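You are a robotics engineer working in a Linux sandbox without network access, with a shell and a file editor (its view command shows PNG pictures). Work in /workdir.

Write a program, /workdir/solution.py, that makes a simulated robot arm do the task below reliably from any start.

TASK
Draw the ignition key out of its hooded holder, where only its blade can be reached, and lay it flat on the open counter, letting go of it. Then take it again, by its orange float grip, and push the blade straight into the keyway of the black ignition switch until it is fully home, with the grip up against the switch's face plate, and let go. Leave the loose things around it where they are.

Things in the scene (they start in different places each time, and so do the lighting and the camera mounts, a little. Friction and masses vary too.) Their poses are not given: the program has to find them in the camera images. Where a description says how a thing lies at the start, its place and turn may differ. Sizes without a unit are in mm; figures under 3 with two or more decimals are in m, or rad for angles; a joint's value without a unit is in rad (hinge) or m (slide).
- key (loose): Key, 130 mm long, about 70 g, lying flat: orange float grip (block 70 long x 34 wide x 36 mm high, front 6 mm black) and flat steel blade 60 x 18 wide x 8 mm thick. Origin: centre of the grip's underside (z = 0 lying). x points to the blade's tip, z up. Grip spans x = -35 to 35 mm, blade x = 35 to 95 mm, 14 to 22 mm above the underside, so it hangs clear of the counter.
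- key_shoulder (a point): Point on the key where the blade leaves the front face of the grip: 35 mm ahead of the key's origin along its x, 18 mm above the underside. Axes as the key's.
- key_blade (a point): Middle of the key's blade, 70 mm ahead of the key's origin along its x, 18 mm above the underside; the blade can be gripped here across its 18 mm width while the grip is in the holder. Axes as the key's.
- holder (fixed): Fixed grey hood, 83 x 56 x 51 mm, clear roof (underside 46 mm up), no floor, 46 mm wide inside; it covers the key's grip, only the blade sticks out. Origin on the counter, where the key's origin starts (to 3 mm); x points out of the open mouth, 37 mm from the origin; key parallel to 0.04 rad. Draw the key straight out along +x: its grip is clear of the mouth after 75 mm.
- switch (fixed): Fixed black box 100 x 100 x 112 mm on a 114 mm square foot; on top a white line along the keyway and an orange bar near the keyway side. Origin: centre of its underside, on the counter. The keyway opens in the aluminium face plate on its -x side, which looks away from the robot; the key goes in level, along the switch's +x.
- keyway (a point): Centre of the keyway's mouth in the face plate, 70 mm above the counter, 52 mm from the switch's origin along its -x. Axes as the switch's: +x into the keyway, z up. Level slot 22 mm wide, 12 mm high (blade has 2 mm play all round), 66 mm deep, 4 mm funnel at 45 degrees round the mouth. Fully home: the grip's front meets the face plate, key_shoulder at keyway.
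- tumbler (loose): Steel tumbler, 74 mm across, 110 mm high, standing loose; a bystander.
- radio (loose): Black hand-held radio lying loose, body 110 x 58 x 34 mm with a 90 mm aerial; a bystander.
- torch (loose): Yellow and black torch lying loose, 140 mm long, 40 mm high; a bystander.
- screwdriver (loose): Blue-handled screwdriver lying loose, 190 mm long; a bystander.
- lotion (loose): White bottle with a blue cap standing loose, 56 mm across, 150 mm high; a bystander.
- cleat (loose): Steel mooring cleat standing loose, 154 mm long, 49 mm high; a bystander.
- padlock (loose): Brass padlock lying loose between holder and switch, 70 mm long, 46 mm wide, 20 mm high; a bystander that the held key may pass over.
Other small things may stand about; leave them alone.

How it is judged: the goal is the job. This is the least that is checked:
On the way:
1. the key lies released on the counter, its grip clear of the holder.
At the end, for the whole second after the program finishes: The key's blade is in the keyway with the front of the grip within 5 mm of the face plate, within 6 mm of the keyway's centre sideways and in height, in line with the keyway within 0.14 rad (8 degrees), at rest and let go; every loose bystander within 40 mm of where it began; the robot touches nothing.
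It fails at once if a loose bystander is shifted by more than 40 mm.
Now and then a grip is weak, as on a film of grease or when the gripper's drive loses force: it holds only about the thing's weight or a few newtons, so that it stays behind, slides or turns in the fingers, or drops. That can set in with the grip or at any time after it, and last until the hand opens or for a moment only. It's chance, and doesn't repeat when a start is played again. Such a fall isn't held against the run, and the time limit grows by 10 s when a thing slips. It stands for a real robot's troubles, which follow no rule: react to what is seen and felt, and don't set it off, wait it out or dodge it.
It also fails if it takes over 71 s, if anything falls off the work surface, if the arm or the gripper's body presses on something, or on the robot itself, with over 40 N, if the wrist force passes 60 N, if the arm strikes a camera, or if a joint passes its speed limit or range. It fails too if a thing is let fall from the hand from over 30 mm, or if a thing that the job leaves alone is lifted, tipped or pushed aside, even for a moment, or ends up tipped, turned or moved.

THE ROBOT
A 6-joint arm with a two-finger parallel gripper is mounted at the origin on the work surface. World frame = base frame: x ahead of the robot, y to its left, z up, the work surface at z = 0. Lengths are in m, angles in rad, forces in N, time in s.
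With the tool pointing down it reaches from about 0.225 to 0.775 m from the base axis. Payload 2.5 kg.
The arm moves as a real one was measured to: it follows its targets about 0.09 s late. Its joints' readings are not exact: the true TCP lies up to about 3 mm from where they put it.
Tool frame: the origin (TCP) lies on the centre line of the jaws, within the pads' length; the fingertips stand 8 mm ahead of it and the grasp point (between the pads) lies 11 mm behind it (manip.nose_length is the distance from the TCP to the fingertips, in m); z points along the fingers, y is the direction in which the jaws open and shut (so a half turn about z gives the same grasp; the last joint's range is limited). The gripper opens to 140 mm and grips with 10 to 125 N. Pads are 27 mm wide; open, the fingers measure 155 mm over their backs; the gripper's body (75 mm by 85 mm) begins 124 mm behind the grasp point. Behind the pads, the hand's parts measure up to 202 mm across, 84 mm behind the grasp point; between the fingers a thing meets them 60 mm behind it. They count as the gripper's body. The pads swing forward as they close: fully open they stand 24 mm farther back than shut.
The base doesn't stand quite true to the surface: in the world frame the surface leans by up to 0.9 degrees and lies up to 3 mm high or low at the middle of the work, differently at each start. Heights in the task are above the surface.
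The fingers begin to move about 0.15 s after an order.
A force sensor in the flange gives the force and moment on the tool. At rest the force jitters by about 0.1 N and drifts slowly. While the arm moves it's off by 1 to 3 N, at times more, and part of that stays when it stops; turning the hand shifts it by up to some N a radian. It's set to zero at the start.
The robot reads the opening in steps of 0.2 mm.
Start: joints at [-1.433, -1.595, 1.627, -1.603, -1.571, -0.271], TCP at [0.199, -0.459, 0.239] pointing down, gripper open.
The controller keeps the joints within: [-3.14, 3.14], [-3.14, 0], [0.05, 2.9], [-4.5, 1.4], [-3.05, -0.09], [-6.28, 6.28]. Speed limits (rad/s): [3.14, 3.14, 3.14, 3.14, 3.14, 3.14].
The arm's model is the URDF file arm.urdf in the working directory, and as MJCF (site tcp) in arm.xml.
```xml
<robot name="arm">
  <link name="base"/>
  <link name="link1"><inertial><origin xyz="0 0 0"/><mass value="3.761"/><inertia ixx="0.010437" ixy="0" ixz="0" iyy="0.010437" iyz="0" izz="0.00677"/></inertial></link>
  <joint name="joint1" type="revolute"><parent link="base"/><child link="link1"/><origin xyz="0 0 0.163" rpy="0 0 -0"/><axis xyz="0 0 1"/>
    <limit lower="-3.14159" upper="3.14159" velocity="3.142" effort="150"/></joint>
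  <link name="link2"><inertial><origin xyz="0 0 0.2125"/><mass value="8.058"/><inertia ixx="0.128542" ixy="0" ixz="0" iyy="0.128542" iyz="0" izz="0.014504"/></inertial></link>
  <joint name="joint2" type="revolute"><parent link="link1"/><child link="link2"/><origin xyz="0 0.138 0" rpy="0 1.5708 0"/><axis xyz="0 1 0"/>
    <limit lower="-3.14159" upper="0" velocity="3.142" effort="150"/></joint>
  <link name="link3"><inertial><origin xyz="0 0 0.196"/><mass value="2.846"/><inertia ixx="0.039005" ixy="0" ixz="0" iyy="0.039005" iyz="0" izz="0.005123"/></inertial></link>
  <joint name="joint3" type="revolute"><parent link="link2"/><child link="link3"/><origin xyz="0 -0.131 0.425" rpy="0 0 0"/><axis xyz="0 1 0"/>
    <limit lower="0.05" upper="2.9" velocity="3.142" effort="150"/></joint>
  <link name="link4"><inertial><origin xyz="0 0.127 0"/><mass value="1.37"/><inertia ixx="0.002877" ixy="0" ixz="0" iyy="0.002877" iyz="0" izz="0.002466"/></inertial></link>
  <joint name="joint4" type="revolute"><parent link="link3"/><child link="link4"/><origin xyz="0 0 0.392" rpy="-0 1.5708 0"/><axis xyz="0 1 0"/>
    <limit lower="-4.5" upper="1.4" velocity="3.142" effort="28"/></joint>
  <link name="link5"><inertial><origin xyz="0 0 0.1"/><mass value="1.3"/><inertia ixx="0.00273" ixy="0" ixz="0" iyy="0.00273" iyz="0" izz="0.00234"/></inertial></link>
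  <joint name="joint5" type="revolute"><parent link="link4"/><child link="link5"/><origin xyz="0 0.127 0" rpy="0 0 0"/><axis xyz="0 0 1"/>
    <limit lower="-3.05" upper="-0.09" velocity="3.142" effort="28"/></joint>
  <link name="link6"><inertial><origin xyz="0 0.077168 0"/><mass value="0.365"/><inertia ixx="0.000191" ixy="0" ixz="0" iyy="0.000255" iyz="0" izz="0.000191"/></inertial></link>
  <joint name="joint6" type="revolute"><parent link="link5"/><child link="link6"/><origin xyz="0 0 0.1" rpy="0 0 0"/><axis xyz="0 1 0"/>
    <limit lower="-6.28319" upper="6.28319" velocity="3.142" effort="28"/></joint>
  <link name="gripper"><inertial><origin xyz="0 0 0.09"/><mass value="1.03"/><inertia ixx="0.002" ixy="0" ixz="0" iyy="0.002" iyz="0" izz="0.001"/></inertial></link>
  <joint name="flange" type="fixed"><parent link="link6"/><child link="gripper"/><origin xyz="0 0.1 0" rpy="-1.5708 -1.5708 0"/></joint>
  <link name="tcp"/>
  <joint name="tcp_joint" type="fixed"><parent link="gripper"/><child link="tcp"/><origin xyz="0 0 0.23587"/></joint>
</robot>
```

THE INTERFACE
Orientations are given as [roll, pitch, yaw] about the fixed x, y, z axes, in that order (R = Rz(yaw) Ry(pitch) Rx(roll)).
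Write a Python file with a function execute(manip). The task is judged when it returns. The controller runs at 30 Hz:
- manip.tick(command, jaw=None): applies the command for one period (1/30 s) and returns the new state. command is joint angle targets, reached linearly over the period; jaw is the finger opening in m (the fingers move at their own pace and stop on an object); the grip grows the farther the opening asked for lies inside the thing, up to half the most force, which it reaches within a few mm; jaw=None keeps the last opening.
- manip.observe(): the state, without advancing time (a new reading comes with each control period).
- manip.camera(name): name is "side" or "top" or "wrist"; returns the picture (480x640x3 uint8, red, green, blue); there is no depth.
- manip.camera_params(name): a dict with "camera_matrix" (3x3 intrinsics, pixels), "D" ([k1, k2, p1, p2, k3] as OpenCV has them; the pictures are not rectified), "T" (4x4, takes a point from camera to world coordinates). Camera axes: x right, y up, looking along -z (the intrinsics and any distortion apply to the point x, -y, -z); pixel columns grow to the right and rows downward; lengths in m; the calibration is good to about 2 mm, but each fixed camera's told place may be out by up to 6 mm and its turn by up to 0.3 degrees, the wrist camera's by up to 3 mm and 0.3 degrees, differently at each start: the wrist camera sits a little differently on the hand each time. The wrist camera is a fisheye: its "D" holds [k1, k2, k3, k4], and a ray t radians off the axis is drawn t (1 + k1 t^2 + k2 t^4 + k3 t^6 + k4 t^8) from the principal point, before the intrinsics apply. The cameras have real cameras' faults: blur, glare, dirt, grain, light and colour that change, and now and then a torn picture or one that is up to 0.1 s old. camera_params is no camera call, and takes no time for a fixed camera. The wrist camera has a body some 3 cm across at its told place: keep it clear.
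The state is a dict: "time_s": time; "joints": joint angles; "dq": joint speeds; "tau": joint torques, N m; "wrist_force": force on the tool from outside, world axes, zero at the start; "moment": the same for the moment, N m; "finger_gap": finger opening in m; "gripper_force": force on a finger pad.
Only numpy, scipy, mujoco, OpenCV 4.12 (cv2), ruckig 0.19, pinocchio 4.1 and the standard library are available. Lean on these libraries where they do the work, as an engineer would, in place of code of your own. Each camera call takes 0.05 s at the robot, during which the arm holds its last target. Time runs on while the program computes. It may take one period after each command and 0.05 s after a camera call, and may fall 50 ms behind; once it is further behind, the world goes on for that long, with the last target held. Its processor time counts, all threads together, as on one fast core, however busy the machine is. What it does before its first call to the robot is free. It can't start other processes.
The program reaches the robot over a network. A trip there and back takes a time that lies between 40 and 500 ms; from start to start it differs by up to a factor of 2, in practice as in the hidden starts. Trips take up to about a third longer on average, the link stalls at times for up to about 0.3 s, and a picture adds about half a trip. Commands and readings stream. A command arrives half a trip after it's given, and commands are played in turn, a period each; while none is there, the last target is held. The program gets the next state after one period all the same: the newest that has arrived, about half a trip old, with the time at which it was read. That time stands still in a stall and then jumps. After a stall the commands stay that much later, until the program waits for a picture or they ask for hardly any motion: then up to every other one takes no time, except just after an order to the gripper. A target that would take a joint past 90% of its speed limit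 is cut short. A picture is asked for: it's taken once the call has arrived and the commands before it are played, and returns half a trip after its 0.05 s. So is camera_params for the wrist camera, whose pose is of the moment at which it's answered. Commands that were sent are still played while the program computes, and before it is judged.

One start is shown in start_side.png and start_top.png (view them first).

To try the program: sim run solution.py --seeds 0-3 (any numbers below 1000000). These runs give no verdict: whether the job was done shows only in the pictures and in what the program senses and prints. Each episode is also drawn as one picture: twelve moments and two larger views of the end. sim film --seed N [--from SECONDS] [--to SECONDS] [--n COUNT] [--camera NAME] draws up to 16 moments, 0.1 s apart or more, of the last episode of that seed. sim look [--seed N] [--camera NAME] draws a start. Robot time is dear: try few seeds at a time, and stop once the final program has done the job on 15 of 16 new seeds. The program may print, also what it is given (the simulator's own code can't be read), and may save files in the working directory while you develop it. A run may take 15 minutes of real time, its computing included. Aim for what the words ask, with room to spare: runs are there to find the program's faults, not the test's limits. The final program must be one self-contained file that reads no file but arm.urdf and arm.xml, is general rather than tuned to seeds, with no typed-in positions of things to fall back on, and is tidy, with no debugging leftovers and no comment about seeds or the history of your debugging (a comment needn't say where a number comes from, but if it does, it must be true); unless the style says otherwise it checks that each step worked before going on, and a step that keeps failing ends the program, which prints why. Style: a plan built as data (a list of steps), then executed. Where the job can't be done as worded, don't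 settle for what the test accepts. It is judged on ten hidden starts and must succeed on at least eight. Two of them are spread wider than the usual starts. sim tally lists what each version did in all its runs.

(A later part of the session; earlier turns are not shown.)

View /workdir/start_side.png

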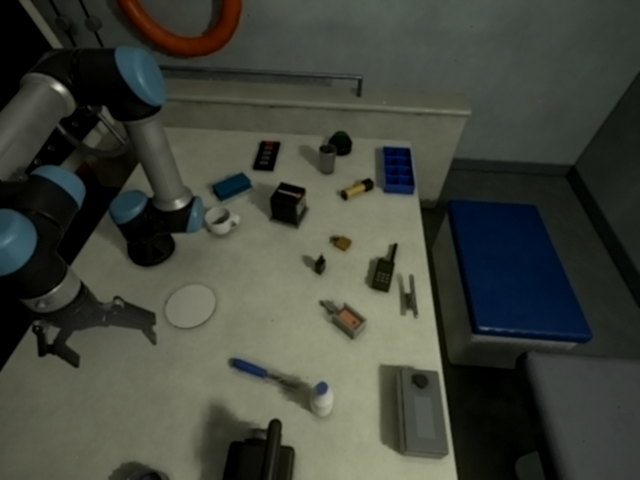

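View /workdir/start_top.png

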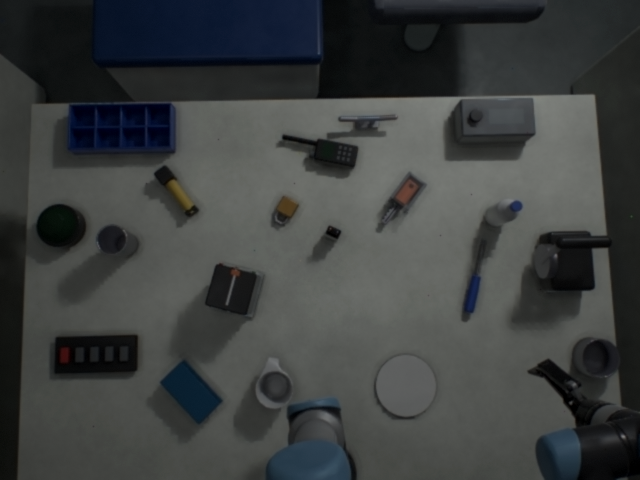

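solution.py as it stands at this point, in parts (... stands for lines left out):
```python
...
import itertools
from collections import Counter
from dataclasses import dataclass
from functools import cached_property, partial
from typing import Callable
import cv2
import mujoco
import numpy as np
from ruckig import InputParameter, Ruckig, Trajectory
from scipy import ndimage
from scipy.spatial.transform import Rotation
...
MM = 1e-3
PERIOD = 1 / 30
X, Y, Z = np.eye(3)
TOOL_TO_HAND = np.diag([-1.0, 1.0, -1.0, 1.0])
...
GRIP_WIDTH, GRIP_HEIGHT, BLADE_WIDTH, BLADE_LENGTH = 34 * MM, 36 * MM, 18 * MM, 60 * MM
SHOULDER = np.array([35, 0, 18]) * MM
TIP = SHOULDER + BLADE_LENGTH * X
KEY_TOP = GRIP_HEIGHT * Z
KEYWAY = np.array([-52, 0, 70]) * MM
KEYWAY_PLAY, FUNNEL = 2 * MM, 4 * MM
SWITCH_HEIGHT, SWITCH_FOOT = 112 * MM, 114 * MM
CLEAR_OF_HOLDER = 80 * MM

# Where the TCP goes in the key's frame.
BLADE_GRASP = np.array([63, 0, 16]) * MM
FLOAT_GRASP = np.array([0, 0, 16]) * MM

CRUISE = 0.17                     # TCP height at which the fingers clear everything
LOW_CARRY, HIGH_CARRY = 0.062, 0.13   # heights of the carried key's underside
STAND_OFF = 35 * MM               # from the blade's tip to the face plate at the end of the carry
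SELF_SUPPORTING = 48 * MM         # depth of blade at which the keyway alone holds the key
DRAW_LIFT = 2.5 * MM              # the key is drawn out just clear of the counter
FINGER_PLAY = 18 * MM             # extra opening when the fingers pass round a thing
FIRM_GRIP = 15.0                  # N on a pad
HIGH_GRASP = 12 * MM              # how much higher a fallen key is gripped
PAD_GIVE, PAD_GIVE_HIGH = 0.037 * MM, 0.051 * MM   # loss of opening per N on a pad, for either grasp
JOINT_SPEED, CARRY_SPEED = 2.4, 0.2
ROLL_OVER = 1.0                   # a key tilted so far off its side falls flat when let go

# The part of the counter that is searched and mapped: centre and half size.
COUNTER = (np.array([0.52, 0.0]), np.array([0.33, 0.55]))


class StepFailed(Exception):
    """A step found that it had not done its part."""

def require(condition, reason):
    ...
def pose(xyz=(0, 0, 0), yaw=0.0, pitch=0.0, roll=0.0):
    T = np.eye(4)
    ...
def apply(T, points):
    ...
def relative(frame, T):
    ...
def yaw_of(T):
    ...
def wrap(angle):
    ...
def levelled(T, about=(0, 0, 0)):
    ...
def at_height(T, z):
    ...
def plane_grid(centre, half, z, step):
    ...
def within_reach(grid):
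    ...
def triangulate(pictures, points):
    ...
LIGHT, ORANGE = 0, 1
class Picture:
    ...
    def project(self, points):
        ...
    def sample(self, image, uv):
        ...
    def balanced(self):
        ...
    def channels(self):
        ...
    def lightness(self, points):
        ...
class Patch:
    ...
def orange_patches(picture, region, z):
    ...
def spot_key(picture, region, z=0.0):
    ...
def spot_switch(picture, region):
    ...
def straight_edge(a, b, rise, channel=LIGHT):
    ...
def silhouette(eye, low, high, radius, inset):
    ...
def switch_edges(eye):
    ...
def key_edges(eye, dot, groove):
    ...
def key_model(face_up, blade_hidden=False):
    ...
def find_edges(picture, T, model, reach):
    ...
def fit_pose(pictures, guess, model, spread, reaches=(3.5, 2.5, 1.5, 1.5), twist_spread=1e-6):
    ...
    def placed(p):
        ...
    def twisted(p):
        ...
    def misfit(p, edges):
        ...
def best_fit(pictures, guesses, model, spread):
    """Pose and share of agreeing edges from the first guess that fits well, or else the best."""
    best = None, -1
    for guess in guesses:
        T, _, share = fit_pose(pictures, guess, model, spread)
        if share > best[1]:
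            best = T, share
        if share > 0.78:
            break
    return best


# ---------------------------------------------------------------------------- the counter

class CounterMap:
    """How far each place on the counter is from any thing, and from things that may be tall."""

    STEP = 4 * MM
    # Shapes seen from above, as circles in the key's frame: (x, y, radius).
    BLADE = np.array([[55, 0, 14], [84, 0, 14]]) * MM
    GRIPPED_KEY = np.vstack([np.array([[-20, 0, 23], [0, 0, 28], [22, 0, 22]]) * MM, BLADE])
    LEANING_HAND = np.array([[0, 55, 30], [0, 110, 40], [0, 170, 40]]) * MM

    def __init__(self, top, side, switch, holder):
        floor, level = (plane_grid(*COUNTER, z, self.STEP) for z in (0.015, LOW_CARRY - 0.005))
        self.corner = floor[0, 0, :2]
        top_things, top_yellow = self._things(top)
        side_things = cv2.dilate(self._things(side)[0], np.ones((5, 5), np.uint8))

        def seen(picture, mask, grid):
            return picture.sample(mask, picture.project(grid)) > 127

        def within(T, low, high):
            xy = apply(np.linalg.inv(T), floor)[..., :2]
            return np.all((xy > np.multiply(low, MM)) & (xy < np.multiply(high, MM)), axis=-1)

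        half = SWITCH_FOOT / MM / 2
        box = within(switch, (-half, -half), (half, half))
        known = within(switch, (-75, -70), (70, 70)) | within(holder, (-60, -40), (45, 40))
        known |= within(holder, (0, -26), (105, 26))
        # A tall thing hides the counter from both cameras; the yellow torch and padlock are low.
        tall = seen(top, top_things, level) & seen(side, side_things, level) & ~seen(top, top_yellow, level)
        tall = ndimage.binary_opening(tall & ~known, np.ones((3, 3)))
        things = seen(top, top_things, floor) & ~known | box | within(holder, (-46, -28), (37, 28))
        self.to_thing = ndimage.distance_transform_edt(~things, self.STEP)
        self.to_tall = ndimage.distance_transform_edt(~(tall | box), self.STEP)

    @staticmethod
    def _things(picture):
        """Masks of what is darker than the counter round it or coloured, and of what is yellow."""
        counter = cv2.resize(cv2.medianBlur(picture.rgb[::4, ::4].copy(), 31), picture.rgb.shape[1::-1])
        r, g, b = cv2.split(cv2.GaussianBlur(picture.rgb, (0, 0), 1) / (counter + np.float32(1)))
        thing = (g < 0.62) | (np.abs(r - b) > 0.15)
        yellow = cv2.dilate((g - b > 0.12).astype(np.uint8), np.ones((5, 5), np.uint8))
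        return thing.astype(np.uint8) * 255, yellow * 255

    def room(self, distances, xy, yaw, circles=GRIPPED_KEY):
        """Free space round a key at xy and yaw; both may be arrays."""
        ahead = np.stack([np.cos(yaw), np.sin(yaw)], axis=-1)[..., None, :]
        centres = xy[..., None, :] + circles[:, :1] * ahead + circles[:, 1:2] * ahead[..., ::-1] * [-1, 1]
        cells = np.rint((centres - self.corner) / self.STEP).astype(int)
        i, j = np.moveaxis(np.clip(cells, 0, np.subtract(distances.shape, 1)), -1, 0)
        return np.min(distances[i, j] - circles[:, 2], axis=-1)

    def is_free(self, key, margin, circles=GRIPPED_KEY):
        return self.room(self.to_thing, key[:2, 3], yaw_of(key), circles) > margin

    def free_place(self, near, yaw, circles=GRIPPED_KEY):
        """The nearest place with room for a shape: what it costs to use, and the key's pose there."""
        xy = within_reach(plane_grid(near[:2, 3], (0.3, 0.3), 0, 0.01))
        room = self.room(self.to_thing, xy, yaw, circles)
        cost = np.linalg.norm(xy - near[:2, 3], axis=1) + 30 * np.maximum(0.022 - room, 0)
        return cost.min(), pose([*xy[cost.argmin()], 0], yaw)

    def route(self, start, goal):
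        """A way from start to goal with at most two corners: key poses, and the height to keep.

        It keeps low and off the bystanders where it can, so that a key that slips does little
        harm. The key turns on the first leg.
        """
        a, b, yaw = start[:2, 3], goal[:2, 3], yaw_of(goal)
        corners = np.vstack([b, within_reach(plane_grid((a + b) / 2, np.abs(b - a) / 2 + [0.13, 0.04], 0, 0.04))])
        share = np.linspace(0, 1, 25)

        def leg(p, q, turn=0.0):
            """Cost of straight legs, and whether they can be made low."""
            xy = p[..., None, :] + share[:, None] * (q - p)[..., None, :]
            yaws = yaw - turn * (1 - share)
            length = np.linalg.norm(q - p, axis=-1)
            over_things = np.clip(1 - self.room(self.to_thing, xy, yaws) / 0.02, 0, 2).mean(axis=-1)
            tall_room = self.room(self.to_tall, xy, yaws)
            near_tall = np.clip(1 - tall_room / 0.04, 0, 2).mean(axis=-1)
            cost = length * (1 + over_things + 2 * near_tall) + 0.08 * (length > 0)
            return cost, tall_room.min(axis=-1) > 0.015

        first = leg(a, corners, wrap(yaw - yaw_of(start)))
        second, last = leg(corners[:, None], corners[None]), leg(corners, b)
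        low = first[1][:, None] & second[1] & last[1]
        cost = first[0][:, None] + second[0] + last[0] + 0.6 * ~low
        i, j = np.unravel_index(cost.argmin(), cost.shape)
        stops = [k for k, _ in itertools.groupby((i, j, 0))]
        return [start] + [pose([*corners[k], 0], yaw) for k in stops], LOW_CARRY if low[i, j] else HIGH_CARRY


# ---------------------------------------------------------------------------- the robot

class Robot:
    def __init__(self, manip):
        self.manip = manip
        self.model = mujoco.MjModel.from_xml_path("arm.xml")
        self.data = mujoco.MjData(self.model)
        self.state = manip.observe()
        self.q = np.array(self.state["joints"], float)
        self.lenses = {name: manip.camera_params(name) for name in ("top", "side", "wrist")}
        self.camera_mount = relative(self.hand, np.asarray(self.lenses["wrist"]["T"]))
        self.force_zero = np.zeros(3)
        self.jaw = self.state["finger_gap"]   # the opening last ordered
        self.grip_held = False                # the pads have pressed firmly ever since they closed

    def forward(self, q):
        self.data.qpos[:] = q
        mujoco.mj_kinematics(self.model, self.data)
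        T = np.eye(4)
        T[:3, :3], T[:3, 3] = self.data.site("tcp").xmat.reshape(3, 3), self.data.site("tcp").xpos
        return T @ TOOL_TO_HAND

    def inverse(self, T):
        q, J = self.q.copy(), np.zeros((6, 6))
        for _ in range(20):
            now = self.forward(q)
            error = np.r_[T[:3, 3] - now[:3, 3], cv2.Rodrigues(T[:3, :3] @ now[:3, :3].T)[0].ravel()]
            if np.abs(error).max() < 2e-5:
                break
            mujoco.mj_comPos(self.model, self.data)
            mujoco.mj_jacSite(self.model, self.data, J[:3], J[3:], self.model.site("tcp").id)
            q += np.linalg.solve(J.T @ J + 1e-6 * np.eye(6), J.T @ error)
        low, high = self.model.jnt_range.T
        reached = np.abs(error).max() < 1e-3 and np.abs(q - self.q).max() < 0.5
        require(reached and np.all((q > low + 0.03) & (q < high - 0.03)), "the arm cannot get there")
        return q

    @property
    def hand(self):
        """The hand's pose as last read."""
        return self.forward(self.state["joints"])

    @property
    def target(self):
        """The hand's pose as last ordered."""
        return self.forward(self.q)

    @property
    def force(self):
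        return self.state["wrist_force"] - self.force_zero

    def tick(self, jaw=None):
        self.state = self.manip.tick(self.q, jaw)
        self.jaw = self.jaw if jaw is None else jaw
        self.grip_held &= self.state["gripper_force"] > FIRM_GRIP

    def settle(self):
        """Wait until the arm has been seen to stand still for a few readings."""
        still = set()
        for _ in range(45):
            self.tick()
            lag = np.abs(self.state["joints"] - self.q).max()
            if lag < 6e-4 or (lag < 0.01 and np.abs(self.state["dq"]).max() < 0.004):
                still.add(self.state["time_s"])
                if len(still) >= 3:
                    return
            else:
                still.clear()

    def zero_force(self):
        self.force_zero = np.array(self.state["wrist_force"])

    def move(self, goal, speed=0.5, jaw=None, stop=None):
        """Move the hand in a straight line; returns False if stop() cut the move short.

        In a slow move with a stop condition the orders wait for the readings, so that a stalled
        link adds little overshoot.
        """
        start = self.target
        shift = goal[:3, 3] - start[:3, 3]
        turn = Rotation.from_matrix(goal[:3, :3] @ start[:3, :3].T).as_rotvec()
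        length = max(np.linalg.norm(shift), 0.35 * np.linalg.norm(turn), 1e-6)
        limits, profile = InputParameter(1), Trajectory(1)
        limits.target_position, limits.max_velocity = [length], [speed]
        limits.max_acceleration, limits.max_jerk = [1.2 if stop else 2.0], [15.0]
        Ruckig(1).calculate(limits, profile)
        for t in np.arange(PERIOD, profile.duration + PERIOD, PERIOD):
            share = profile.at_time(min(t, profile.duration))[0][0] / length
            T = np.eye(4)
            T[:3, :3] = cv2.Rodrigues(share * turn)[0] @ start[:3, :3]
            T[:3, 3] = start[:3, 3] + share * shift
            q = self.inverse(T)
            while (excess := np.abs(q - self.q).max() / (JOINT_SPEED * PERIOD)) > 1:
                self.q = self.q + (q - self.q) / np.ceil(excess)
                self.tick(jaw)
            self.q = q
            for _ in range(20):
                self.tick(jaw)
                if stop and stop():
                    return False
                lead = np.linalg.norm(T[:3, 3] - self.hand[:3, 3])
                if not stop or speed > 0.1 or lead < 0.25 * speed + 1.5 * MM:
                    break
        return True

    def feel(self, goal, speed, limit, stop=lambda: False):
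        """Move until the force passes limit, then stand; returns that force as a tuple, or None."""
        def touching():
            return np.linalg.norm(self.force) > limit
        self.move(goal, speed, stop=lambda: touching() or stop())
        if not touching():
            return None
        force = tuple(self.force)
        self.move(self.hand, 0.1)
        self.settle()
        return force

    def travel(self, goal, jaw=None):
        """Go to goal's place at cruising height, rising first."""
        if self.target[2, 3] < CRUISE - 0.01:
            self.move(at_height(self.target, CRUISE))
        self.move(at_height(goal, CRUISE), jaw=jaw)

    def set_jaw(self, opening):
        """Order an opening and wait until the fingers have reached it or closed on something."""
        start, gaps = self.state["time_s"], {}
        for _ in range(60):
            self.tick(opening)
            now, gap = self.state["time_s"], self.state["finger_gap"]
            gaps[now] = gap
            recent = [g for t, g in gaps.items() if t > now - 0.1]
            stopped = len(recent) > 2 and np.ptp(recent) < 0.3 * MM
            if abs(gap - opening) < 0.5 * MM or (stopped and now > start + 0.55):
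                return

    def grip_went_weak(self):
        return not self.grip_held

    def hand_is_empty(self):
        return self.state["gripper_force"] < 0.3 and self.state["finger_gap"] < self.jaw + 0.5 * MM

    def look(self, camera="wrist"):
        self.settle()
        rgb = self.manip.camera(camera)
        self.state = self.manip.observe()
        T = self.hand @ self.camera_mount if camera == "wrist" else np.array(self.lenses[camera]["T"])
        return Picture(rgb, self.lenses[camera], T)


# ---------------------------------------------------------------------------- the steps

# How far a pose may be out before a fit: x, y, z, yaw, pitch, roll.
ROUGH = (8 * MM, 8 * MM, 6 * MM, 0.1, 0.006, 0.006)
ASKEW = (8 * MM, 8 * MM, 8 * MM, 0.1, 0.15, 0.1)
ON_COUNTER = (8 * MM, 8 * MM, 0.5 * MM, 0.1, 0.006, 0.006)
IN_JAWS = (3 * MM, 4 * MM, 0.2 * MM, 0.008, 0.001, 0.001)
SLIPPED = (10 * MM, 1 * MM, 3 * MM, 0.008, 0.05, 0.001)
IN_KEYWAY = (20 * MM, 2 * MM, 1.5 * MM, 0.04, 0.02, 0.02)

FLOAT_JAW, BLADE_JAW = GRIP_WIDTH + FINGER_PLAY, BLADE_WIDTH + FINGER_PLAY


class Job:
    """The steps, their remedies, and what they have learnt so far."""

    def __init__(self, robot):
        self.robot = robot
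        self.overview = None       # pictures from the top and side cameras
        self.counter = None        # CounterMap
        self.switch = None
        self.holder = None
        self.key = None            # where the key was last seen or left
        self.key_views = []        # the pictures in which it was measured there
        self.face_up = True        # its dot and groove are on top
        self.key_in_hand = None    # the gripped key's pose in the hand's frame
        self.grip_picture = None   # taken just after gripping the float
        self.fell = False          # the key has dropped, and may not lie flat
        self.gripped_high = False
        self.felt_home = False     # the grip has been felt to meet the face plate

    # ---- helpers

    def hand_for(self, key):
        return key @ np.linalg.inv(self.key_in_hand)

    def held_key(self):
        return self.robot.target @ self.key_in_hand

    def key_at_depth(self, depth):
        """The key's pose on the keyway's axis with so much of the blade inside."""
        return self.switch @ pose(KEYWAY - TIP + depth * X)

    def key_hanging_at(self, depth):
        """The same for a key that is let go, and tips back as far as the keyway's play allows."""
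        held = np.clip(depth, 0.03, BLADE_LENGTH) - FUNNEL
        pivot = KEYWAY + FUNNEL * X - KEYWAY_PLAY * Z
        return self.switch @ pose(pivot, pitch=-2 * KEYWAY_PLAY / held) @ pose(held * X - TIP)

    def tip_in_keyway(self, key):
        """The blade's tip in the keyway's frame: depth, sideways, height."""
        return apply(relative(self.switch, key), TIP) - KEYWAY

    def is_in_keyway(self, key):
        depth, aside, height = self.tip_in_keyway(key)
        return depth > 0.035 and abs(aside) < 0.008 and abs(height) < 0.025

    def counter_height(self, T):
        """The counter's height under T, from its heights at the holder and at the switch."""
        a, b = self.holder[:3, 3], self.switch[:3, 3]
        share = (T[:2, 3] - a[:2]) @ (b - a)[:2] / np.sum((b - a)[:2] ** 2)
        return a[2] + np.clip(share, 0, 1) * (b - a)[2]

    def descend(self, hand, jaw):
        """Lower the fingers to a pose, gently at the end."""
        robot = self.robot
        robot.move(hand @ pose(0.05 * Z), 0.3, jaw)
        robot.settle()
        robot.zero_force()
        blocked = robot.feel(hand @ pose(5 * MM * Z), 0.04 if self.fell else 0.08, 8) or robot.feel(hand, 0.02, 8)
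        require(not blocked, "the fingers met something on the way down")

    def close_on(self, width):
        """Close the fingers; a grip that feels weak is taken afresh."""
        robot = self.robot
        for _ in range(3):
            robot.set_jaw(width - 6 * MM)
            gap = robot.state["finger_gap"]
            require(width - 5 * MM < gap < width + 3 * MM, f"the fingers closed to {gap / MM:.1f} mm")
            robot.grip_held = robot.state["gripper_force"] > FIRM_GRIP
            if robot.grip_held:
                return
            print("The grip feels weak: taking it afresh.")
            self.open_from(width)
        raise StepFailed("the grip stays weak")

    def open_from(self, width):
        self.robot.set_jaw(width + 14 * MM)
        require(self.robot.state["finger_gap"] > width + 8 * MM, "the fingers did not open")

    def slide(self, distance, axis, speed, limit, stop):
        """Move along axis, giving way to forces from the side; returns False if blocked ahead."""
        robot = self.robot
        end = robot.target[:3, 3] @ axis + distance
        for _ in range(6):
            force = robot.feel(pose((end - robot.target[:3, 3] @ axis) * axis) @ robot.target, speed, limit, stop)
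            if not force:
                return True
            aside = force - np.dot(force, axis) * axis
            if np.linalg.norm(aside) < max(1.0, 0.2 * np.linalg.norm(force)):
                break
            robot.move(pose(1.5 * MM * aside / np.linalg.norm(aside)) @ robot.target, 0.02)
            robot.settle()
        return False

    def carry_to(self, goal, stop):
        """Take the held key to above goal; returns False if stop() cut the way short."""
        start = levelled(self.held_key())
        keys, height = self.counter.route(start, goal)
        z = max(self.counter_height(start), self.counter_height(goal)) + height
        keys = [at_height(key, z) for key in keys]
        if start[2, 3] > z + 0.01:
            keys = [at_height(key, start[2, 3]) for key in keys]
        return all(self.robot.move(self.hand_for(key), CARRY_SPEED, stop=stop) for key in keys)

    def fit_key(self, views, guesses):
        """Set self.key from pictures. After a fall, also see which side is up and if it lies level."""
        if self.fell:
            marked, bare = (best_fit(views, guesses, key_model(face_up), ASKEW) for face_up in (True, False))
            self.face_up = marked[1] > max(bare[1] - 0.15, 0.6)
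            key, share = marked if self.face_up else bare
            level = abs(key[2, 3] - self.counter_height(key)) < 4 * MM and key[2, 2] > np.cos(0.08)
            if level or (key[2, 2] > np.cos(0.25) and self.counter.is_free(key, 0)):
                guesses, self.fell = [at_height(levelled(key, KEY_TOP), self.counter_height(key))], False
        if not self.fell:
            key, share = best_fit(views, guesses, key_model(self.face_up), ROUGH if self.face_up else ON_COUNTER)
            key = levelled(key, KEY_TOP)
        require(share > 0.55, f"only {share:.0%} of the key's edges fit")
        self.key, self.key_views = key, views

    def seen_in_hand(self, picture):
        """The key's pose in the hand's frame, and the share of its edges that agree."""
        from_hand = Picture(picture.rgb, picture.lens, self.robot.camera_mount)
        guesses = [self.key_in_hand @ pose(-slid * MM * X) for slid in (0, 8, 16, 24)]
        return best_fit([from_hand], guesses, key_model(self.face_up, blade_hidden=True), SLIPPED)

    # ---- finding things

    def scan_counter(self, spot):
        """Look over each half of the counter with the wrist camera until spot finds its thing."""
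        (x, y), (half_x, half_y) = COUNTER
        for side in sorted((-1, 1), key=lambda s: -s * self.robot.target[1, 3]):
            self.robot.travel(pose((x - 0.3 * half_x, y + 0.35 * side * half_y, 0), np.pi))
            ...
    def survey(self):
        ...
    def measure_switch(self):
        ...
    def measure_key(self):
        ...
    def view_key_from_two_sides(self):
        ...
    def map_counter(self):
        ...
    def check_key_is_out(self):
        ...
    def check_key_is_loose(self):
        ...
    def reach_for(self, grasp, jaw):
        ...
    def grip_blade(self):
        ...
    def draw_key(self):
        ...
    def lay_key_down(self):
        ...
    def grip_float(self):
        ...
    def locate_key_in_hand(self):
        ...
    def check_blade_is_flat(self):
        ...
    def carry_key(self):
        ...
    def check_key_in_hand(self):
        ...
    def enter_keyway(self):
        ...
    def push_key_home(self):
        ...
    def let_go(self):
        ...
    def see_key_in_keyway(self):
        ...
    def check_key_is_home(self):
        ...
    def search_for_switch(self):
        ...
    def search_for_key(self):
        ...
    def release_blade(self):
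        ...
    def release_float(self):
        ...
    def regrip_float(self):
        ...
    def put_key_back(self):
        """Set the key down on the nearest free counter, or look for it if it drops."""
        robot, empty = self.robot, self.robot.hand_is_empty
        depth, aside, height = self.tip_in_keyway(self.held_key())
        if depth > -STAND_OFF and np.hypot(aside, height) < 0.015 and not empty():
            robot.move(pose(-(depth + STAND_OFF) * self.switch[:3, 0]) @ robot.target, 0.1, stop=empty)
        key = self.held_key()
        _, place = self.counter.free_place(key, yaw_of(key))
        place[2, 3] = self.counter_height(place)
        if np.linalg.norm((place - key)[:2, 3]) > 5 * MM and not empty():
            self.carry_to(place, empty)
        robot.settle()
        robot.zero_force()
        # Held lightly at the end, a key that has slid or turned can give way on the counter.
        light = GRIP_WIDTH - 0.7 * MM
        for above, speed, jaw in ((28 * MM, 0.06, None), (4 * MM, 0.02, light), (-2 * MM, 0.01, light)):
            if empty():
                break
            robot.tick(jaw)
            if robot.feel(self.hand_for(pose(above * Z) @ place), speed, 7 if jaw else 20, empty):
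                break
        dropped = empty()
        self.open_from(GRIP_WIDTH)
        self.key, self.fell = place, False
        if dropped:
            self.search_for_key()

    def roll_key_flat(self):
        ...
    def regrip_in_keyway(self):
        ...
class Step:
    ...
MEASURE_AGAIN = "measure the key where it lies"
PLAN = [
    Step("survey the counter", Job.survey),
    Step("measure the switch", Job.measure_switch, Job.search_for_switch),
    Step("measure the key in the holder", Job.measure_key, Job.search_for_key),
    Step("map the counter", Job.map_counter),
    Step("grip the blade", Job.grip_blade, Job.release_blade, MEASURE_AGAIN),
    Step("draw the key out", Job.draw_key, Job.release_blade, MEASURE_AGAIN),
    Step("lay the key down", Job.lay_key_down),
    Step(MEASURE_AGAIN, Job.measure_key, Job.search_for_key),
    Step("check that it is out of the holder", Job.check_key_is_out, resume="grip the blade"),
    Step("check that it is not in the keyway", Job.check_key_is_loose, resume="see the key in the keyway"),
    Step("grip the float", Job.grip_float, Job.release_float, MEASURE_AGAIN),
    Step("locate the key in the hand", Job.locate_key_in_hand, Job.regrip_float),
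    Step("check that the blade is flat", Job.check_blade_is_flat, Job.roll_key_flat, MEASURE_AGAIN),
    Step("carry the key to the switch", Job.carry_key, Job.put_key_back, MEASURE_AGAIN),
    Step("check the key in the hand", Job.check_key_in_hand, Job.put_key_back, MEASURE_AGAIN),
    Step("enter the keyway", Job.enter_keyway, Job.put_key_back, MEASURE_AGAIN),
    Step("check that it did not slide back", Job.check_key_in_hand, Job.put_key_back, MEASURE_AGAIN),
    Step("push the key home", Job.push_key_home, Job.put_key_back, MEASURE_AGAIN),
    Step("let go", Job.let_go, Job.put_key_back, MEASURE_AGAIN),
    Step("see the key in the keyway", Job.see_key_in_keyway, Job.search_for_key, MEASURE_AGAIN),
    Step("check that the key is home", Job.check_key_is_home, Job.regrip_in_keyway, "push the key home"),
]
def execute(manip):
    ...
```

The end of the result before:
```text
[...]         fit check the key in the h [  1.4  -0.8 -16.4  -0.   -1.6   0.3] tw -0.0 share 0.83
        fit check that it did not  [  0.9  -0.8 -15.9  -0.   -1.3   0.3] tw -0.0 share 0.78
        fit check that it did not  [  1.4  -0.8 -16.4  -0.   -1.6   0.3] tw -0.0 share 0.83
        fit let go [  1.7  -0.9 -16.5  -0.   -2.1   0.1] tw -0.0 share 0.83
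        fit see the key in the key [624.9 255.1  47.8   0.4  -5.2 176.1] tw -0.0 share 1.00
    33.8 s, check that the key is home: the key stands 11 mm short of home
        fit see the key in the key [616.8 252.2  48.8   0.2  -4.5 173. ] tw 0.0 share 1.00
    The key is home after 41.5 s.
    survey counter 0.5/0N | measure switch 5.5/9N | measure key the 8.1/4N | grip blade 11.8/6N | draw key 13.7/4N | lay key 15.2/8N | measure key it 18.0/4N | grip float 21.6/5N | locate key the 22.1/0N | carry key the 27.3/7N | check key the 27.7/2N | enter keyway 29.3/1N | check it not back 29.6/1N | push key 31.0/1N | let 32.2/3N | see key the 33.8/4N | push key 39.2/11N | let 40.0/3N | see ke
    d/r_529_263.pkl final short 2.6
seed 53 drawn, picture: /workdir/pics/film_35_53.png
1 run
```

```bash
cd /workdir; cat > ed13.py <<'E'
exec(open('edlib.py').read())
rep("        self.key, self.fell = place, False\n","        self.key = place\n")
between("# Where the TCP goes","# The part of the counter",'''# Where the TCP goes in the key's frame, and how wide the fingers are as they pass round it.
BLADE_GRASP, BLADE_JAW = np.array([63, 0, 16]) * MM, BLADE_WIDTH + 18 * MM
FLOAT_GRASP, FLOAT_JAW = np.array([0, 0, 16]) * MM, GRIP_WIDTH + 18 * MM
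HIGH_GRASP = 12 * MM                  # how much higher a badly lying key is gripped

FIRM_GRIP = 15.0                      # N on a pad
PAD_GIVE = 0.037 * MM                 # loss of opening per N on a pad
PAD_GIVE_HIGH = 0.051 * MM            # the same with the higher grasp

JOINT_SPEED = 2.4                     # rad/s
CARRY_SPEED = 0.2                     # m/s
CRUISE = 0.17                         # TCP height at which the fingers clear everything
DRAW_LIFT = 2.5 * MM                  # the key is drawn out just clear of the counter
LOW_CARRY, HIGH_CARRY = 0.062, 0.13   # heights of the carried key's underside
STAND_OFF = 35 * MM                   # from the blade's tip to the face plate at the end of the route
SELF_SUPPORTING = 48 * MM             # depth of blade at which the keyway alone holds the key
ROLL_OVER = 1.0                       # a key tilted so far off its side falls flat when let go

''')
rep('''FLOAT_JAW, BLADE_JAW = GRIP_WIDTH + FINGER_PLAY, BLADE_WIDTH + FINGER_PLAY

''','')
rep("        self.gripped_high = False\n","        self.gripped_high = False  # by HIGH_GRASP\n")
rep("    # ---- finding things\n","    # ---- finding and measuring\n")
done()
E
python3 ed13.py; awk 'length>120{print FILENAME": "FNR}' solution.py; wc -l solution.py; sed -n '1,/^# -* the robot/p' solution.py; grep -n -B3 -A3 "^class Job" solution.py
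```

```bash
cd /workdir; sim run solution.py --seeds 1000-1007 | grep -v "^  printed"
```

```text
1094 solution.py
"""Draw the ignition key from its holder, lay it down, and push it home in the switch.

The job is the list PLAN at the end of the file. The fixed cameras say roughly where things
are; the wrist camera then measures key and switch alike, so most of its mounting error cancels.

Poses are 4x4 matrices in the world frame. The hand's pose has its origin at the TCP, z up the
fingers and x away from the wrist camera, so it is parallel to the key's when it grips the key.
"""
import itertools
from collections import Counter
from dataclasses import dataclass
from functools import cached_property, partial
from typing import Callable

import cv2
import mujoco
import numpy as np
from ruckig import InputParameter, Ruckig, Trajectory
from scipy import ndimage
from scipy.spatial.transform import Rotation

cv2.setNumThreads(1)

MM = 1e-3
PERIOD = 1 / 30
X, Y, Z = np.eye(3)
TOOL_TO_HAND = np.diag([-1.0, 1.0, -1.0, 1.0])

# Key, holder and switch, each in its own frame.
GRIP_WIDTH, GRIP_HEIGHT, BLADE_WIDTH, BLADE_LENGTH = 34 * MM, 36 * MM, 18 * MM, 60 * MM
SHOULDER = np.array([35, 0, 18]) * MM
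TIP = SHOULDER + BLADE_LENGTH * X
KEY_TOP = GRIP_HEIGHT * Z
KEYWAY = np.array([-52, 0, 70]) * MM
KEYWAY_PLAY, FUNNEL = 2 * MM, 4 * MM
SWITCH_HEIGHT, SWITCH_FOOT = 112 * MM, 114 * MM
CLEAR_OF_HOLDER = 80 * MM

# Where the TCP goes in the key's frame, and how wide the fingers are as they pass round it.
BLADE_GRASP, BLADE_JAW = np.array([63, 0, 16]) * MM, BLADE_WIDTH + 18 * MM
FLOAT_GRASP, FLOAT_JAW = np.array([0, 0, 16]) * MM, GRIP_WIDTH + 18 * MM
HIGH_GRASP = 12 * MM                  # how much higher a badly lying key is gripped

FIRM_GRIP = 15.0                      # N on a pad
PAD_GIVE = 0.037 * MM                 # loss of opening per N on a pad
PAD_GIVE_HIGH = 0.051 * MM            # the same with the higher grasp

JOINT_SPEED = 2.4                     # rad/s
CARRY_SPEED = 0.2                     # m/s
CRUISE = 0.17                         # TCP height at which the fingers clear everything
DRAW_LIFT = 2.5 * MM                  # the key is drawn out just clear of the counter
LOW_CARRY, HIGH_CARRY = 0.062, 0.13   # heights of the carried key's underside
STAND_OFF = 35 * MM                   # from the blade's tip to the face plate at the end of the route
SELF_SUPPORTING = 48 * MM             # depth of blade at which the keyway alone holds the key
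ROLL_OVER = 1.0                       # a key tilted so far off its side falls flat when let go

# The part of the counter that is searched and mapped: centre and half size.
COUNTER = (np.array([0.52, 0.0]), np.array([0.33, 0.55]))


class StepFailed(Exception):
    """A step found that it had not done its part."""


def require(condition, reason):
    if not condition:
        raise StepFailed(reason)


# ---------------------------------------------------------------------------- geometry

def pose(xyz=(0, 0, 0), yaw=0.0, pitch=0.0, roll=0.0):
    T = np.eye(4)
    T[:3, :3] = Rotation.from_euler("xyz", [roll, pitch, yaw]).as_matrix()
    T[:3, 3] = xyz
    return T


def apply(T, points):
    return np.asarray(points) @ T[:3, :3].T + T[:3, 3]


def relative(frame, T):
    return np.linalg.inv(frame) @ T


def yaw_of(T):
    return np.arctan2(T[1, 0], T[0, 0])


def wrap(angle):
    return (angle + np.pi) % (2 * np.pi) - np.pi


def levelled(T, about=(0, 0, 0)):
    """T turned upright about one of its own points."""
    return pose(apply(T, about), yaw_of(T)) @ pose(-np.asarray(about))


def at_height(T, z):
    return pose([T[0, 3], T[1, 3], z], yaw_of(T))


def plane_grid(centre, half, z, step):
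    x, y = np.meshgrid(*(np.arange(c - h, c + h, step) for c, h in zip(centre, half)), indexing="ij")
    return np.dstack([x, y, np.full_like(x, z)])


def within_reach(grid):
    """The grid's (x, y) places at which the hand can work pointing down."""
    xy = grid[..., :2].reshape(-1, 2)
    radius = np.linalg.norm(xy, axis=1)
    return xy[(radius > 0.33) & (radius < 0.73)]


def triangulate(pictures, points):
    """The point nearest to the rays from each picture's camera through its point."""
    eyes = np.array([picture.T[:3, 3] for picture in pictures])
    rays = (points - eyes) / np.linalg.norm(points - eyes, axis=1, keepdims=True)
    across = np.eye(3) - rays[:, :, None] * rays[:, None, :]
    return np.linalg.solve(across.sum(axis=0), np.einsum("nij,nj->i", across, eyes))


# ---------------------------------------------------------------------------- pictures

LIGHT, ORANGE = 0, 1


@dataclass
class Picture:
    rgb: np.ndarray
    lens: dict
    T: np.ndarray

    def project(self, points):
        """Pixels of world points."""
        c = ((points - self.T[:3, 3]) @ self.T[:3, :3]) * [1, -1, -1]
        K, D = np.asarray(self.lens["camera_matrix"], float), np.asarray(self.lens["D"], float)
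        if len(D) == 4:
            uv = cv2.fisheye.distortPoints((c[..., :2] / c[..., 2:]).reshape(-1, 1, 2), K, D)
        elif D.any():
            uv, _ = cv2.projectPoints(c.reshape(-1, 1, 3), np.zeros(3), np.zeros(3), K, D)
        else:
            uv = (c @ K.T)[..., :2] / c[..., 2:]
        return uv.reshape(*c.shape[:-1], 2)

    def sample(self, image, uv):
        return cv2.remap(image, uv.astype(np.float32), None, cv2.INTER_CUBIC, borderMode=cv2.BORDER_REPLICATE)

    @cached_property
    def balanced(self):
        """Colours as shares of the counter's, which fills the middle of every picture.

        The colour cast is taken from pixels that are not burnt out; those that are count as grey.
        """
        middle = self.rgb[130:300:2, 200:440:2].reshape(-1, 3).astype(np.float32) + 1
        light = middle.mean(axis=1)
        usable = (middle.max(axis=1) < 240) & (light > 0.5 * np.median(light))
        cast = np.median((middle / light[:, None])[usable], axis=0) if usable.sum() > 100 else np.ones(3)
        shares = self.rgb * (1 / (cast * np.median(light))).astype(np.float32)
        burnt = np.maximum(self.rgb[..., 1], self.rgb[..., 2]) > 247
        shares[burnt] = shares[burnt].mean(axis=1, keepdims=True)
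        return shares

    @cached_property
    def channels(self):
        """Lightness, and orangeness in a form that a shadow hardly changes."""
        light, warmth = cv2.split(cv2.transform(self.balanced, np.float32([[0.3, 0.59, 0.11], [1, -0.6, -0.4]])))
        return cv2.merge([light, 0.5 * np.tanh(2.5 * warmth / (light + 0.15))])

    def lightness(self, points):
        return self.sample(self.channels, self.project(points))[..., LIGHT]


@dataclass
class Patch:
    centre: np.ndarray
    axis: np.ndarray
    length: float   # mm
    width: float    # mm
    area: float     # mm2
    warmth: float


def orange_patches(picture, region, z):
    """Orange patches, taken to lie at height z, cut out in several ways to suit different light."""
    step = 2.5
    grid = plane_grid(*region, z, step * MM)
    flat = cv2.GaussianBlur(picture.sample(picture.balanced, picture.project(grid)), (0, 0), 1)
    r, g, b = np.moveaxis(flat, -1, 0)
    warmth = (r - 0.6 * g - 0.4 * b) * (g > b)
    hue = r - g > 0.48 * (r - b)
    bleached = (warmth > 0.045) & (r - g > 0.15 * (r - b)) & (b > 0.62 * r) & (r > 0.85)
    shaded, lit, bright = (hue & (warmth > least) for least in (0.08 * (g + 0.15), 0.08, 0.2))
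    for mask in (lit, shaded, bright, lit | bleached):
        labels, _ = ndimage.label(mask)
        for where in ndimage.value_indices(labels, ignore_value=0).values():
            points = grid[where]
            if len(points) > 20:
                spreads, axes = np.linalg.eigh(np.cov(points.T))
                width, length = np.sqrt(12 * np.abs(spreads[1:])) / MM
                yield Patch(points.mean(axis=0), axes[:, 2], length, width, len(points) * step ** 2,
                            warmth[where].max())


def spot_key(picture, region, z=0.0):
    """Rough pose of the key, or None: an oblong orange patch, dark at its front end and at the dot."""
    grips = [p for p in orange_patches(picture, region, z + GRIP_HEIGHT)
             if 45 < p.length < 95 and 22 < p.width < 58 and p.length > 1.2 * p.width
             and p.area > 0.8 * p.length * p.width]
    if not grips:
        return None
    grip = max(grips, key=lambda p: p.warmth)
    marks = np.array([np.arange(-23, -12, 2), np.arange(28, 39, 2)])[..., None] * MM
    ahead = min(grip.axis, -grip.axis, key=lambda a: picture.lightness(grip.centre + marks * a).min(axis=1).sum())
    return pose(grip.centre - KEY_TOP + 3 * MM * ahead, np.arctan2(ahead[1], ahead[0]))


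def spot_switch(picture, region):
    """Rough pose of the switch, or None: an orange bar from which a white line runs over black."""
    yaws = np.radians(np.arange(0, 360, 1.5))
    ahead = np.stack([np.cos(yaws), np.sin(yaws), 0 * yaws], axis=1)[:, None]
    best, found = 0.15, None
    for patch in orange_patches(picture, region, SWITCH_HEIGHT):
        if 150 < patch.area < 1000:
            bar = patch.centre
            line = bar + np.linspace(15, 75, 16)[:, None] * MM * ahead
            on, left, right = (picture.lightness(line + k * MM * np.cross(Z, ahead)) for k in (0, 12, -12))
            beside = np.maximum(left, right)
            contrast = np.mean((on - beside) / (on + beside + 0.1), axis=1)
            i = contrast.argmax()
            if contrast[i] > best:
                best, found = contrast[i], pose([*(bar + 40 * MM * ahead[i, 0])[:2], 0], yaws[i])
    return found


# Edge models, in mm in the thing's frame. An edge point is
# (place, direction along the edge, direction in which the channel rises, channel).

def straight_edge(a, b, rise, channel=LIGHT):
    length = np.linalg.norm(np.subtract(b, a))
    along = np.subtract(b, a) / length
    return [(p, along, rise, channel) for p in np.linspace(a, b, max(2, int(length / 3)))]


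def silhouette(eye, low, high, radius, inset):
    """The outline of a rounded box seen from eye: (end, end, outward, sum of face normals) per edge."""
    corners = np.array([np.add(low, radius), np.subtract(high, radius)])
    for axis, side in itertools.product(np.eye(3), itertools.product((-1, 1), repeat=2)):
        faces = side[0] * np.roll(axis, 1) + side[1] * np.roll(axis, 2)
        a = np.where(faces > 0, corners[1], corners[0]) + inset * axis
        b = np.where(faces + axis > 0, corners[1], corners[0]) - inset * axis
        out = np.cross(axis, eye - a)
        out *= np.sign(out @ faces) / np.linalg.norm(out)
        if np.all(out * faces >= 0):
            yield a + radius * out, b + radius * out, out, faces


def switch_edges(eye):
    """The top's outline, the white line, the orange bar and, from in front, the face plate."""
    edges = []
    for a, b, out, faces in silhouette(eye, (-50.3, -50.3, 0), (50.3, 50.3, 112), 3.5, 14):
        if faces[2] > 0:
            edges += straight_edge(a, b, out)[::2]
    top = 113.3
    edges += straight_edge((38, -1, top), (38, 1, top), -X)
    for s in (-1, 1):
        edges += straight_edge((-30, 2.6 * s, top), (34, 2.6 * s, top), -s * Y)
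        edges += straight_edge((-44, 10.2 * s, top), (-37, 10.2 * s, top), -s * Y)
        edges += straight_edge((-34, 6 * s, top), (-34, 8 * s, top), -X)
        if eye[0] < -130:
            edges += straight_edge((-52, 37.3 * s, 50), (-52, 37.3 * s, 84), -s * Y)
            edges += straight_edge((-51.5, -28, 70 + 24.2 * s), (-51.5, 28, 70 + 24.2 * s), -s * Z)
    return edges


def key_edges(eye, dot, groove):
    """The orange grip's outline and black front and, if in view, its dot and the blade's groove."""
    edges = straight_edge((27.6, -12, 36), (27.6, 12, 36), -X)
    for a, b, out, faces in silhouette(eye, (-34.7, -16.8, 0), (31, 16.8, 36), 3.5, 3):
        if faces[0] <= 0 and faces[2] != 0:
            edges += straight_edge(a, b, -out, ORANGE)
    if dot:
        ring = [np.cos(angle) * X + np.sin(angle) * Y for angle in np.arange(16) * np.pi / 8]
        edges += [([-20.6, 0, 36.2] + 5.4 * out, np.cross(Z, out), out, LIGHT) for out in ring]
    if groove:
        for s in (-1, 1):
            edges += straight_edge((52, 4 + 1.9 * s, 22), (84, 4 + 1.9 * s, 22), s * Y)
    return edges


def key_model(face_up, blade_hidden=False):
    return partial(key_edges, dot=face_up, groove=face_up and not blade_hidden)


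def find_edges(picture, T, model, reach):
    """Search up to reach pixels across each model edge: (point, pixel, normal, weight, channel)."""
    eye = apply(np.linalg.inv(T), picture.T[:3, 3]) / MM
    points, along, rise, channel = map(np.array, zip(*model(eye)))
    uv, uv_along, uv_rise = picture.project(apply(T, np.stack([points, points + along, points + rise]) * MM))
    tangent = (uv_along - uv) / np.linalg.norm(uv_along - uv, axis=1, keepdims=True)
    normal = tangent[:, ::-1] * [1, -1]
    normal *= np.sign(np.sum(normal * (uv_rise - uv), axis=1, keepdims=True))

    step, rows = 0.25, np.arange(len(points))
    offsets = np.arange(-reach - 1, reach + 1 + step / 2, step)
    across = uv[:, None] + offsets[:, None] * normal[:, None]
    profile = np.mean([picture.sample(picture.channels, across + k * tangent[:, None])
                       for k in (-0.7, 0, 0.7)], axis=0)[rows, :, channel]
    slope, offsets = profile[:, 6:] - profile[:, :-6], offsets[3:-3]
    before, here, after = slope[:, :-2], slope[:, 1:-1], slope[:, 2:]
    peaks = here * ((here > before) & (here >= after) & (here > 0.025))
    i = np.argmax(peaks * np.exp(-0.5 * (offsets[1:-1] / reach) ** 2), axis=1)
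    a, b, c = before[rows, i], here[rows, i], after[rows, i]
    offset = offsets[i + 1] + step * np.clip(0.5 * (a - c) / np.minimum(a - 2 * b + c, -1e-9), -1, 1)
    weight = np.clip(peaks[rows, i] / 0.06, 0, 1)
    return points * MM, uv + offset[:, None] * normal, normal, weight, channel


def fit_pose(pictures, guess, model, spread, reaches=(3.5, 2.5, 1.5, 1.5), twist_spread=1e-6):
    """Fit a thing's pose to the edges in some pictures.

    spread says how far the guess may be out (x, y, z, yaw, pitch, roll). Also fitted are how much
    each channel's edges bleed, the camera's twist and, per picture, the shift of the soft colour
    edges against the sharp lightness edges.
    Returns the pose, the twist, and the worst picture's share of edge points that agree.
    """
    spread = np.r_[spread, twist_spread, 0.3, 0.4, np.ones(2 * len(pictures))]
    p = np.zeros(len(spread))

    def placed(p):
        return guess @ pose(p[:3], *p[3:6])

    def twisted(p):
        turn = pose(yaw=p[6])
        return [Picture(picture.rgb, picture.lens, picture.T @ turn) for picture in pictures]

    def misfit(p, edges):
        T, errors = placed(p), []
        for picture, shift, (points, pixels, normal, _, channel) in zip(twisted(p), p[9:].reshape(-1, 2), edges):
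            gap = picture.project(apply(T, points)) - pixels + np.outer(channel == ORANGE, shift)
            errors.append(np.sum(gap * normal, axis=1) + p[7:9][channel])
        return np.concatenate(errors)

    for reach in reaches:
        edges = [find_edges(picture, placed(p), model, reach) for picture in pictures]
        weight = np.concatenate([e[3] for e in edges])
        error = misfit(p, edges)
        J = np.stack([misfit(p + 1e-5 * d, edges) - error for d in np.eye(len(p))], axis=1) / 1e-5
        change = np.zeros(len(p))
        for scale in np.geomspace(reach, 0.35, 10):
            JW = J.T * weight / (0.25 * (1 + ((error + J @ change) / scale) ** 2))
            change = -np.linalg.solve(JW @ J + np.diag(spread ** -2.0), JW @ error + p / spread ** 2)
        p += change
    agrees = (np.abs(error + J @ change) < 0.8) & (weight > 0.3)
    shares = [part.mean() for part in np.split(agrees, np.cumsum([len(e[0]) for e in edges])[:-1])]
    return placed(p), p[6], min(shares)


def best_fit(pictures, guesses, model, spread):
    """Pose and share of agreeing edges from the first guess that fits well, or else the best."""
    best = None, -1
    for guess in guesses:
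        T, _, share = fit_pose(pictures, guess, model, spread)
        if share > best[1]:
            best = T, share
        if share > 0.78:
            break
    return best


# ---------------------------------------------------------------------------- the counter

class CounterMap:
    """How far each place on the counter is from any thing, and from things that may be tall."""

    STEP = 4 * MM
    # Shapes seen from above, as circles in the key's frame: (x, y, radius).
    BLADE = np.array([[55, 0, 14], [84, 0, 14]]) * MM
    GRIPPED_KEY = np.vstack([np.array([[-20, 0, 23], [0, 0, 28], [22, 0, 22]]) * MM, BLADE])
    LEANING_HAND = np.array([[0, 55, 30], [0, 110, 40], [0, 170, 40]]) * MM

    def __init__(self, top, side, switch, holder):
        floor, level = (plane_grid(*COUNTER, z, self.STEP) for z in (0.015, LOW_CARRY - 0.005))
        self.corner = floor[0, 0, :2]
        top_things, top_yellow = self._things(top)
        side_things = cv2.dilate(self._things(side)[0], np.ones((5, 5), np.uint8))

        def seen(picture, mask, grid):
            return picture.sample(mask, picture.project(grid)) > 127

        def within(T, low, high):
            xy = apply(np.linalg.inv(T), floor)[..., :2]
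            return np.all((xy > np.multiply(low, MM)) & (xy < np.multiply(high, MM)), axis=-1)

        half = SWITCH_FOOT / MM / 2
        box = within(switch, (-half, -half), (half, half))
        known = within(switch, (-75, -70), (70, 70)) | within(holder, (-60, -40), (45, 40))
        known |= within(holder, (0, -26), (105, 26))
        # A tall thing hides the counter from both cameras; the yellow torch and padlock are low.
        tall = seen(top, top_things, level) & seen(side, side_things, level) & ~seen(top, top_yellow, level)
        tall = ndimage.binary_opening(tall & ~known, np.ones((3, 3)))
        things = seen(top, top_things, floor) & ~known | box | within(holder, (-46, -28), (37, 28))
        self.to_thing = ndimage.distance_transform_edt(~things, self.STEP)
        self.to_tall = ndimage.distance_transform_edt(~(tall | box), self.STEP)

    @staticmethod
    def _things(picture):
        """Masks of what is darker than the counter round it or coloured, and of what is yellow."""
        counter = cv2.resize(cv2.medianBlur(picture.rgb[::4, ::4].copy(), 31), picture.rgb.shape[1::-1])
        r, g, b = cv2.split(cv2.GaussianBlur(picture.rgb, (0, 0), 1) / (counter + np.float32(1)))
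        thing = (g < 0.62) | (np.abs(r - b) > 0.15)
        yellow = cv2.dilate((g - b > 0.12).astype(np.uint8), np.ones((5, 5), np.uint8))
        return thing.astype(np.uint8) * 255, yellow * 255

    def room(self, distances, xy, yaw, circles=GRIPPED_KEY):
        """Free space round a key at xy and yaw; both may be arrays."""
        ahead = np.stack([np.cos(yaw), np.sin(yaw)], axis=-1)[..., None, :]
        centres = xy[..., None, :] + circles[:, :1] * ahead + circles[:, 1:2] * ahead[..., ::-1] * [-1, 1]
        cells = np.rint((centres - self.corner) / self.STEP).astype(int)
        i, j = np.moveaxis(np.clip(cells, 0, np.subtract(distances.shape, 1)), -1, 0)
        return np.min(distances[i, j] - circles[:, 2], axis=-1)

    def is_free(self, key, margin, circles=GRIPPED_KEY):
        return self.room(self.to_thing, key[:2, 3], yaw_of(key), circles) > margin

    def free_place(self, near, yaw, circles=GRIPPED_KEY):
        """The nearest place with room for a shape: what it costs to use, and the key's pose there."""
        xy = within_reach(plane_grid(near[:2, 3], (0.3, 0.3), 0, 0.01))
        room = self.room(self.to_thing, xy, yaw, circles)
        cost = np.linalg.norm(xy - near[:2, 3], axis=1) + 30 * np.maximum(0.022 - room, 0)
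        return cost.min(), pose([*xy[cost.argmin()], 0], yaw)

    def route(self, start, goal):
        """A way from start to goal with at most two corners: key poses, and the height to keep.

        It keeps low and off the bystanders where it can, so that a key that slips does little
        harm. The key turns on the first leg.
        """
        a, b, yaw = start[:2, 3], goal[:2, 3], yaw_of(goal)
        corners = np.vstack([b, within_reach(plane_grid((a + b) / 2, np.abs(b - a) / 2 + [0.13, 0.04], 0, 0.04))])
        share = np.linspace(0, 1, 25)

        def leg(p, q, turn=0.0):
            """Cost of straight legs, and whether they can be made low."""
            xy = p[..., None, :] + share[:, None] * (q - p)[..., None, :]
            yaws = yaw - turn * (1 - share)
            length = np.linalg.norm(q - p, axis=-1)
            over_things = np.clip(1 - self.room(self.to_thing, xy, yaws) / 0.02, 0, 2).mean(axis=-1)
            tall_room = self.room(self.to_tall, xy, yaws)
            near_tall = np.clip(1 - tall_room / 0.04, 0, 2).mean(axis=-1)
            cost = length * (1 + over_things + 2 * near_tall) + 0.08 * (length > 0)
            return cost, tall_room.min(axis=-1) > 0.015

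        first = leg(a, corners, wrap(yaw - yaw_of(start)))
        second, last = leg(corners[:, None], corners[None]), leg(corners, b)
        low = first[1][:, None] & second[1] & last[1]
        cost = first[0][:, None] + second[0] + last[0] + 0.6 * ~low
        i, j = np.unravel_index(cost.argmin(), cost.shape)
        stops = [k for k, _ in itertools.groupby((i, j, 0))]
        return [start] + [pose([*corners[k], 0], yaw) for k in stops], LOW_CARRY if low[i, j] else HIGH_CARRY


# ---------------------------------------------------------------------------- the robot
621-IN_KEYWAY = (20 * MM, 2 * MM, 1.5 * MM, 0.04, 0.02, 0.02)
622-
623-
624:class Job:
625-    """The steps, their remedies, and what they have learnt so far."""
626-
627-    def __init__(self, robot):
```

```text
seed 1000: ran (38.97 s, 0.28 s of it while the program computed)
  peaks (forces smoothed over 0.04 s; joint_speed as a share of its limit): {'wrist_N': 11.91, 'joint_speed': 0.46}
    The grip feels weak: taking it afresh.
    The key is home after 37.6 s.
seed 1001: ran (44.71 s, 0.36 s of it while the program computed)
  peaks (forces smoothed over 0.04 s; joint_speed as a share of its limit): {'wrist_N': 10.06, 'joint_speed': 0.58}
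    12.5 s, draw the key out: the grip on the blade went weak
    17.1 s, check that it is out of the holder: the key is drawn out by only 27 mm
    The key is home after 43.4 s.
seed 1002: ran (55.47 s, 0.42 s of it while the program computed)
  peaks (forces smoothed over 0.04 s; joint_speed as a share of its limit): {'wrist_N': 25.76, 'joint_speed': 0.53}
    12.8 s, draw the key out: the grip on the blade went weak
    16.9 s, check that it is out of the holder: the key is drawn out by only 40 mm
    30.7 s, carry the key to the switch: the grip went weak on the way
    The key is home after 54.1 s.
seed 1003: ran (36.63 s, 0.4 s of it while the program computed)
  peaks (forces smoothed over 0.04 s; joint_speed as a share of its limit): {'wrist_N': 9.88, 'joint_speed': 0.45}
    The key is home after 35.3 s.
seed 1004: ran (37.19 s, 0.5 s of it while the program computed)
  peaks (forces smoothed over 0.04 s; joint_speed as a share of its limit): {'wrist_N': 8.19, 'joint_speed': 0.59}
    The grip feels weak: taking it afresh.
    The grip feels weak: taking it afresh.
    The key is home after 35.9 s.
seed 1005: ran (37.43 s, 0.26 s of it while the program computed)
  peaks (forces smoothed over 0.04 s; joint_speed as a share of its limit): {'wrist_N': 17.85, 'joint_speed': 0.48}
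    22.2 s, locate the key in the hand: the grip went weak
    The key is home after 36.1 s.
seed 1006: ran (35.91 s, 0.39 s of it while the program computed)
  peaks (forces smoothed over 0.04 s; joint_speed as a share of its limit): {'wrist_N': 11.57, 'joint_speed': 0.48}
    The key is home after 34.6 s.
seed 1007: ran (34.46 s, 0.32 s of it while the program computed)
  peaks (forces smoothed over 0.04 s; joint_speed as a share of its limit): {'wrist_N': 13.06, 'joint_speed': 0.51}
    The key is home after 33.1 s.
seed 1000 drawn, picture: /workdir/pics/film_43_1000.png
seed 1001 drawn, picture: /workdir/pics/film_43_1001.png
seed 1002 drawn, picture: /workdir/pics/film_43_1002.png
seed 1003 drawn, picture: /workdir/pics/film_43_1003.png
seed 1004 drawn, picture: /workdir/pics/film_43_1004.png
seed 1005 drawn, picture: /workdir/pics/film_43_1005.png
seed 1006 drawn, picture: /workdir/pics/film_43_1006.png
seed 1007 drawn, picture: /workdir/pics/film_43_1007.png
8 run
```

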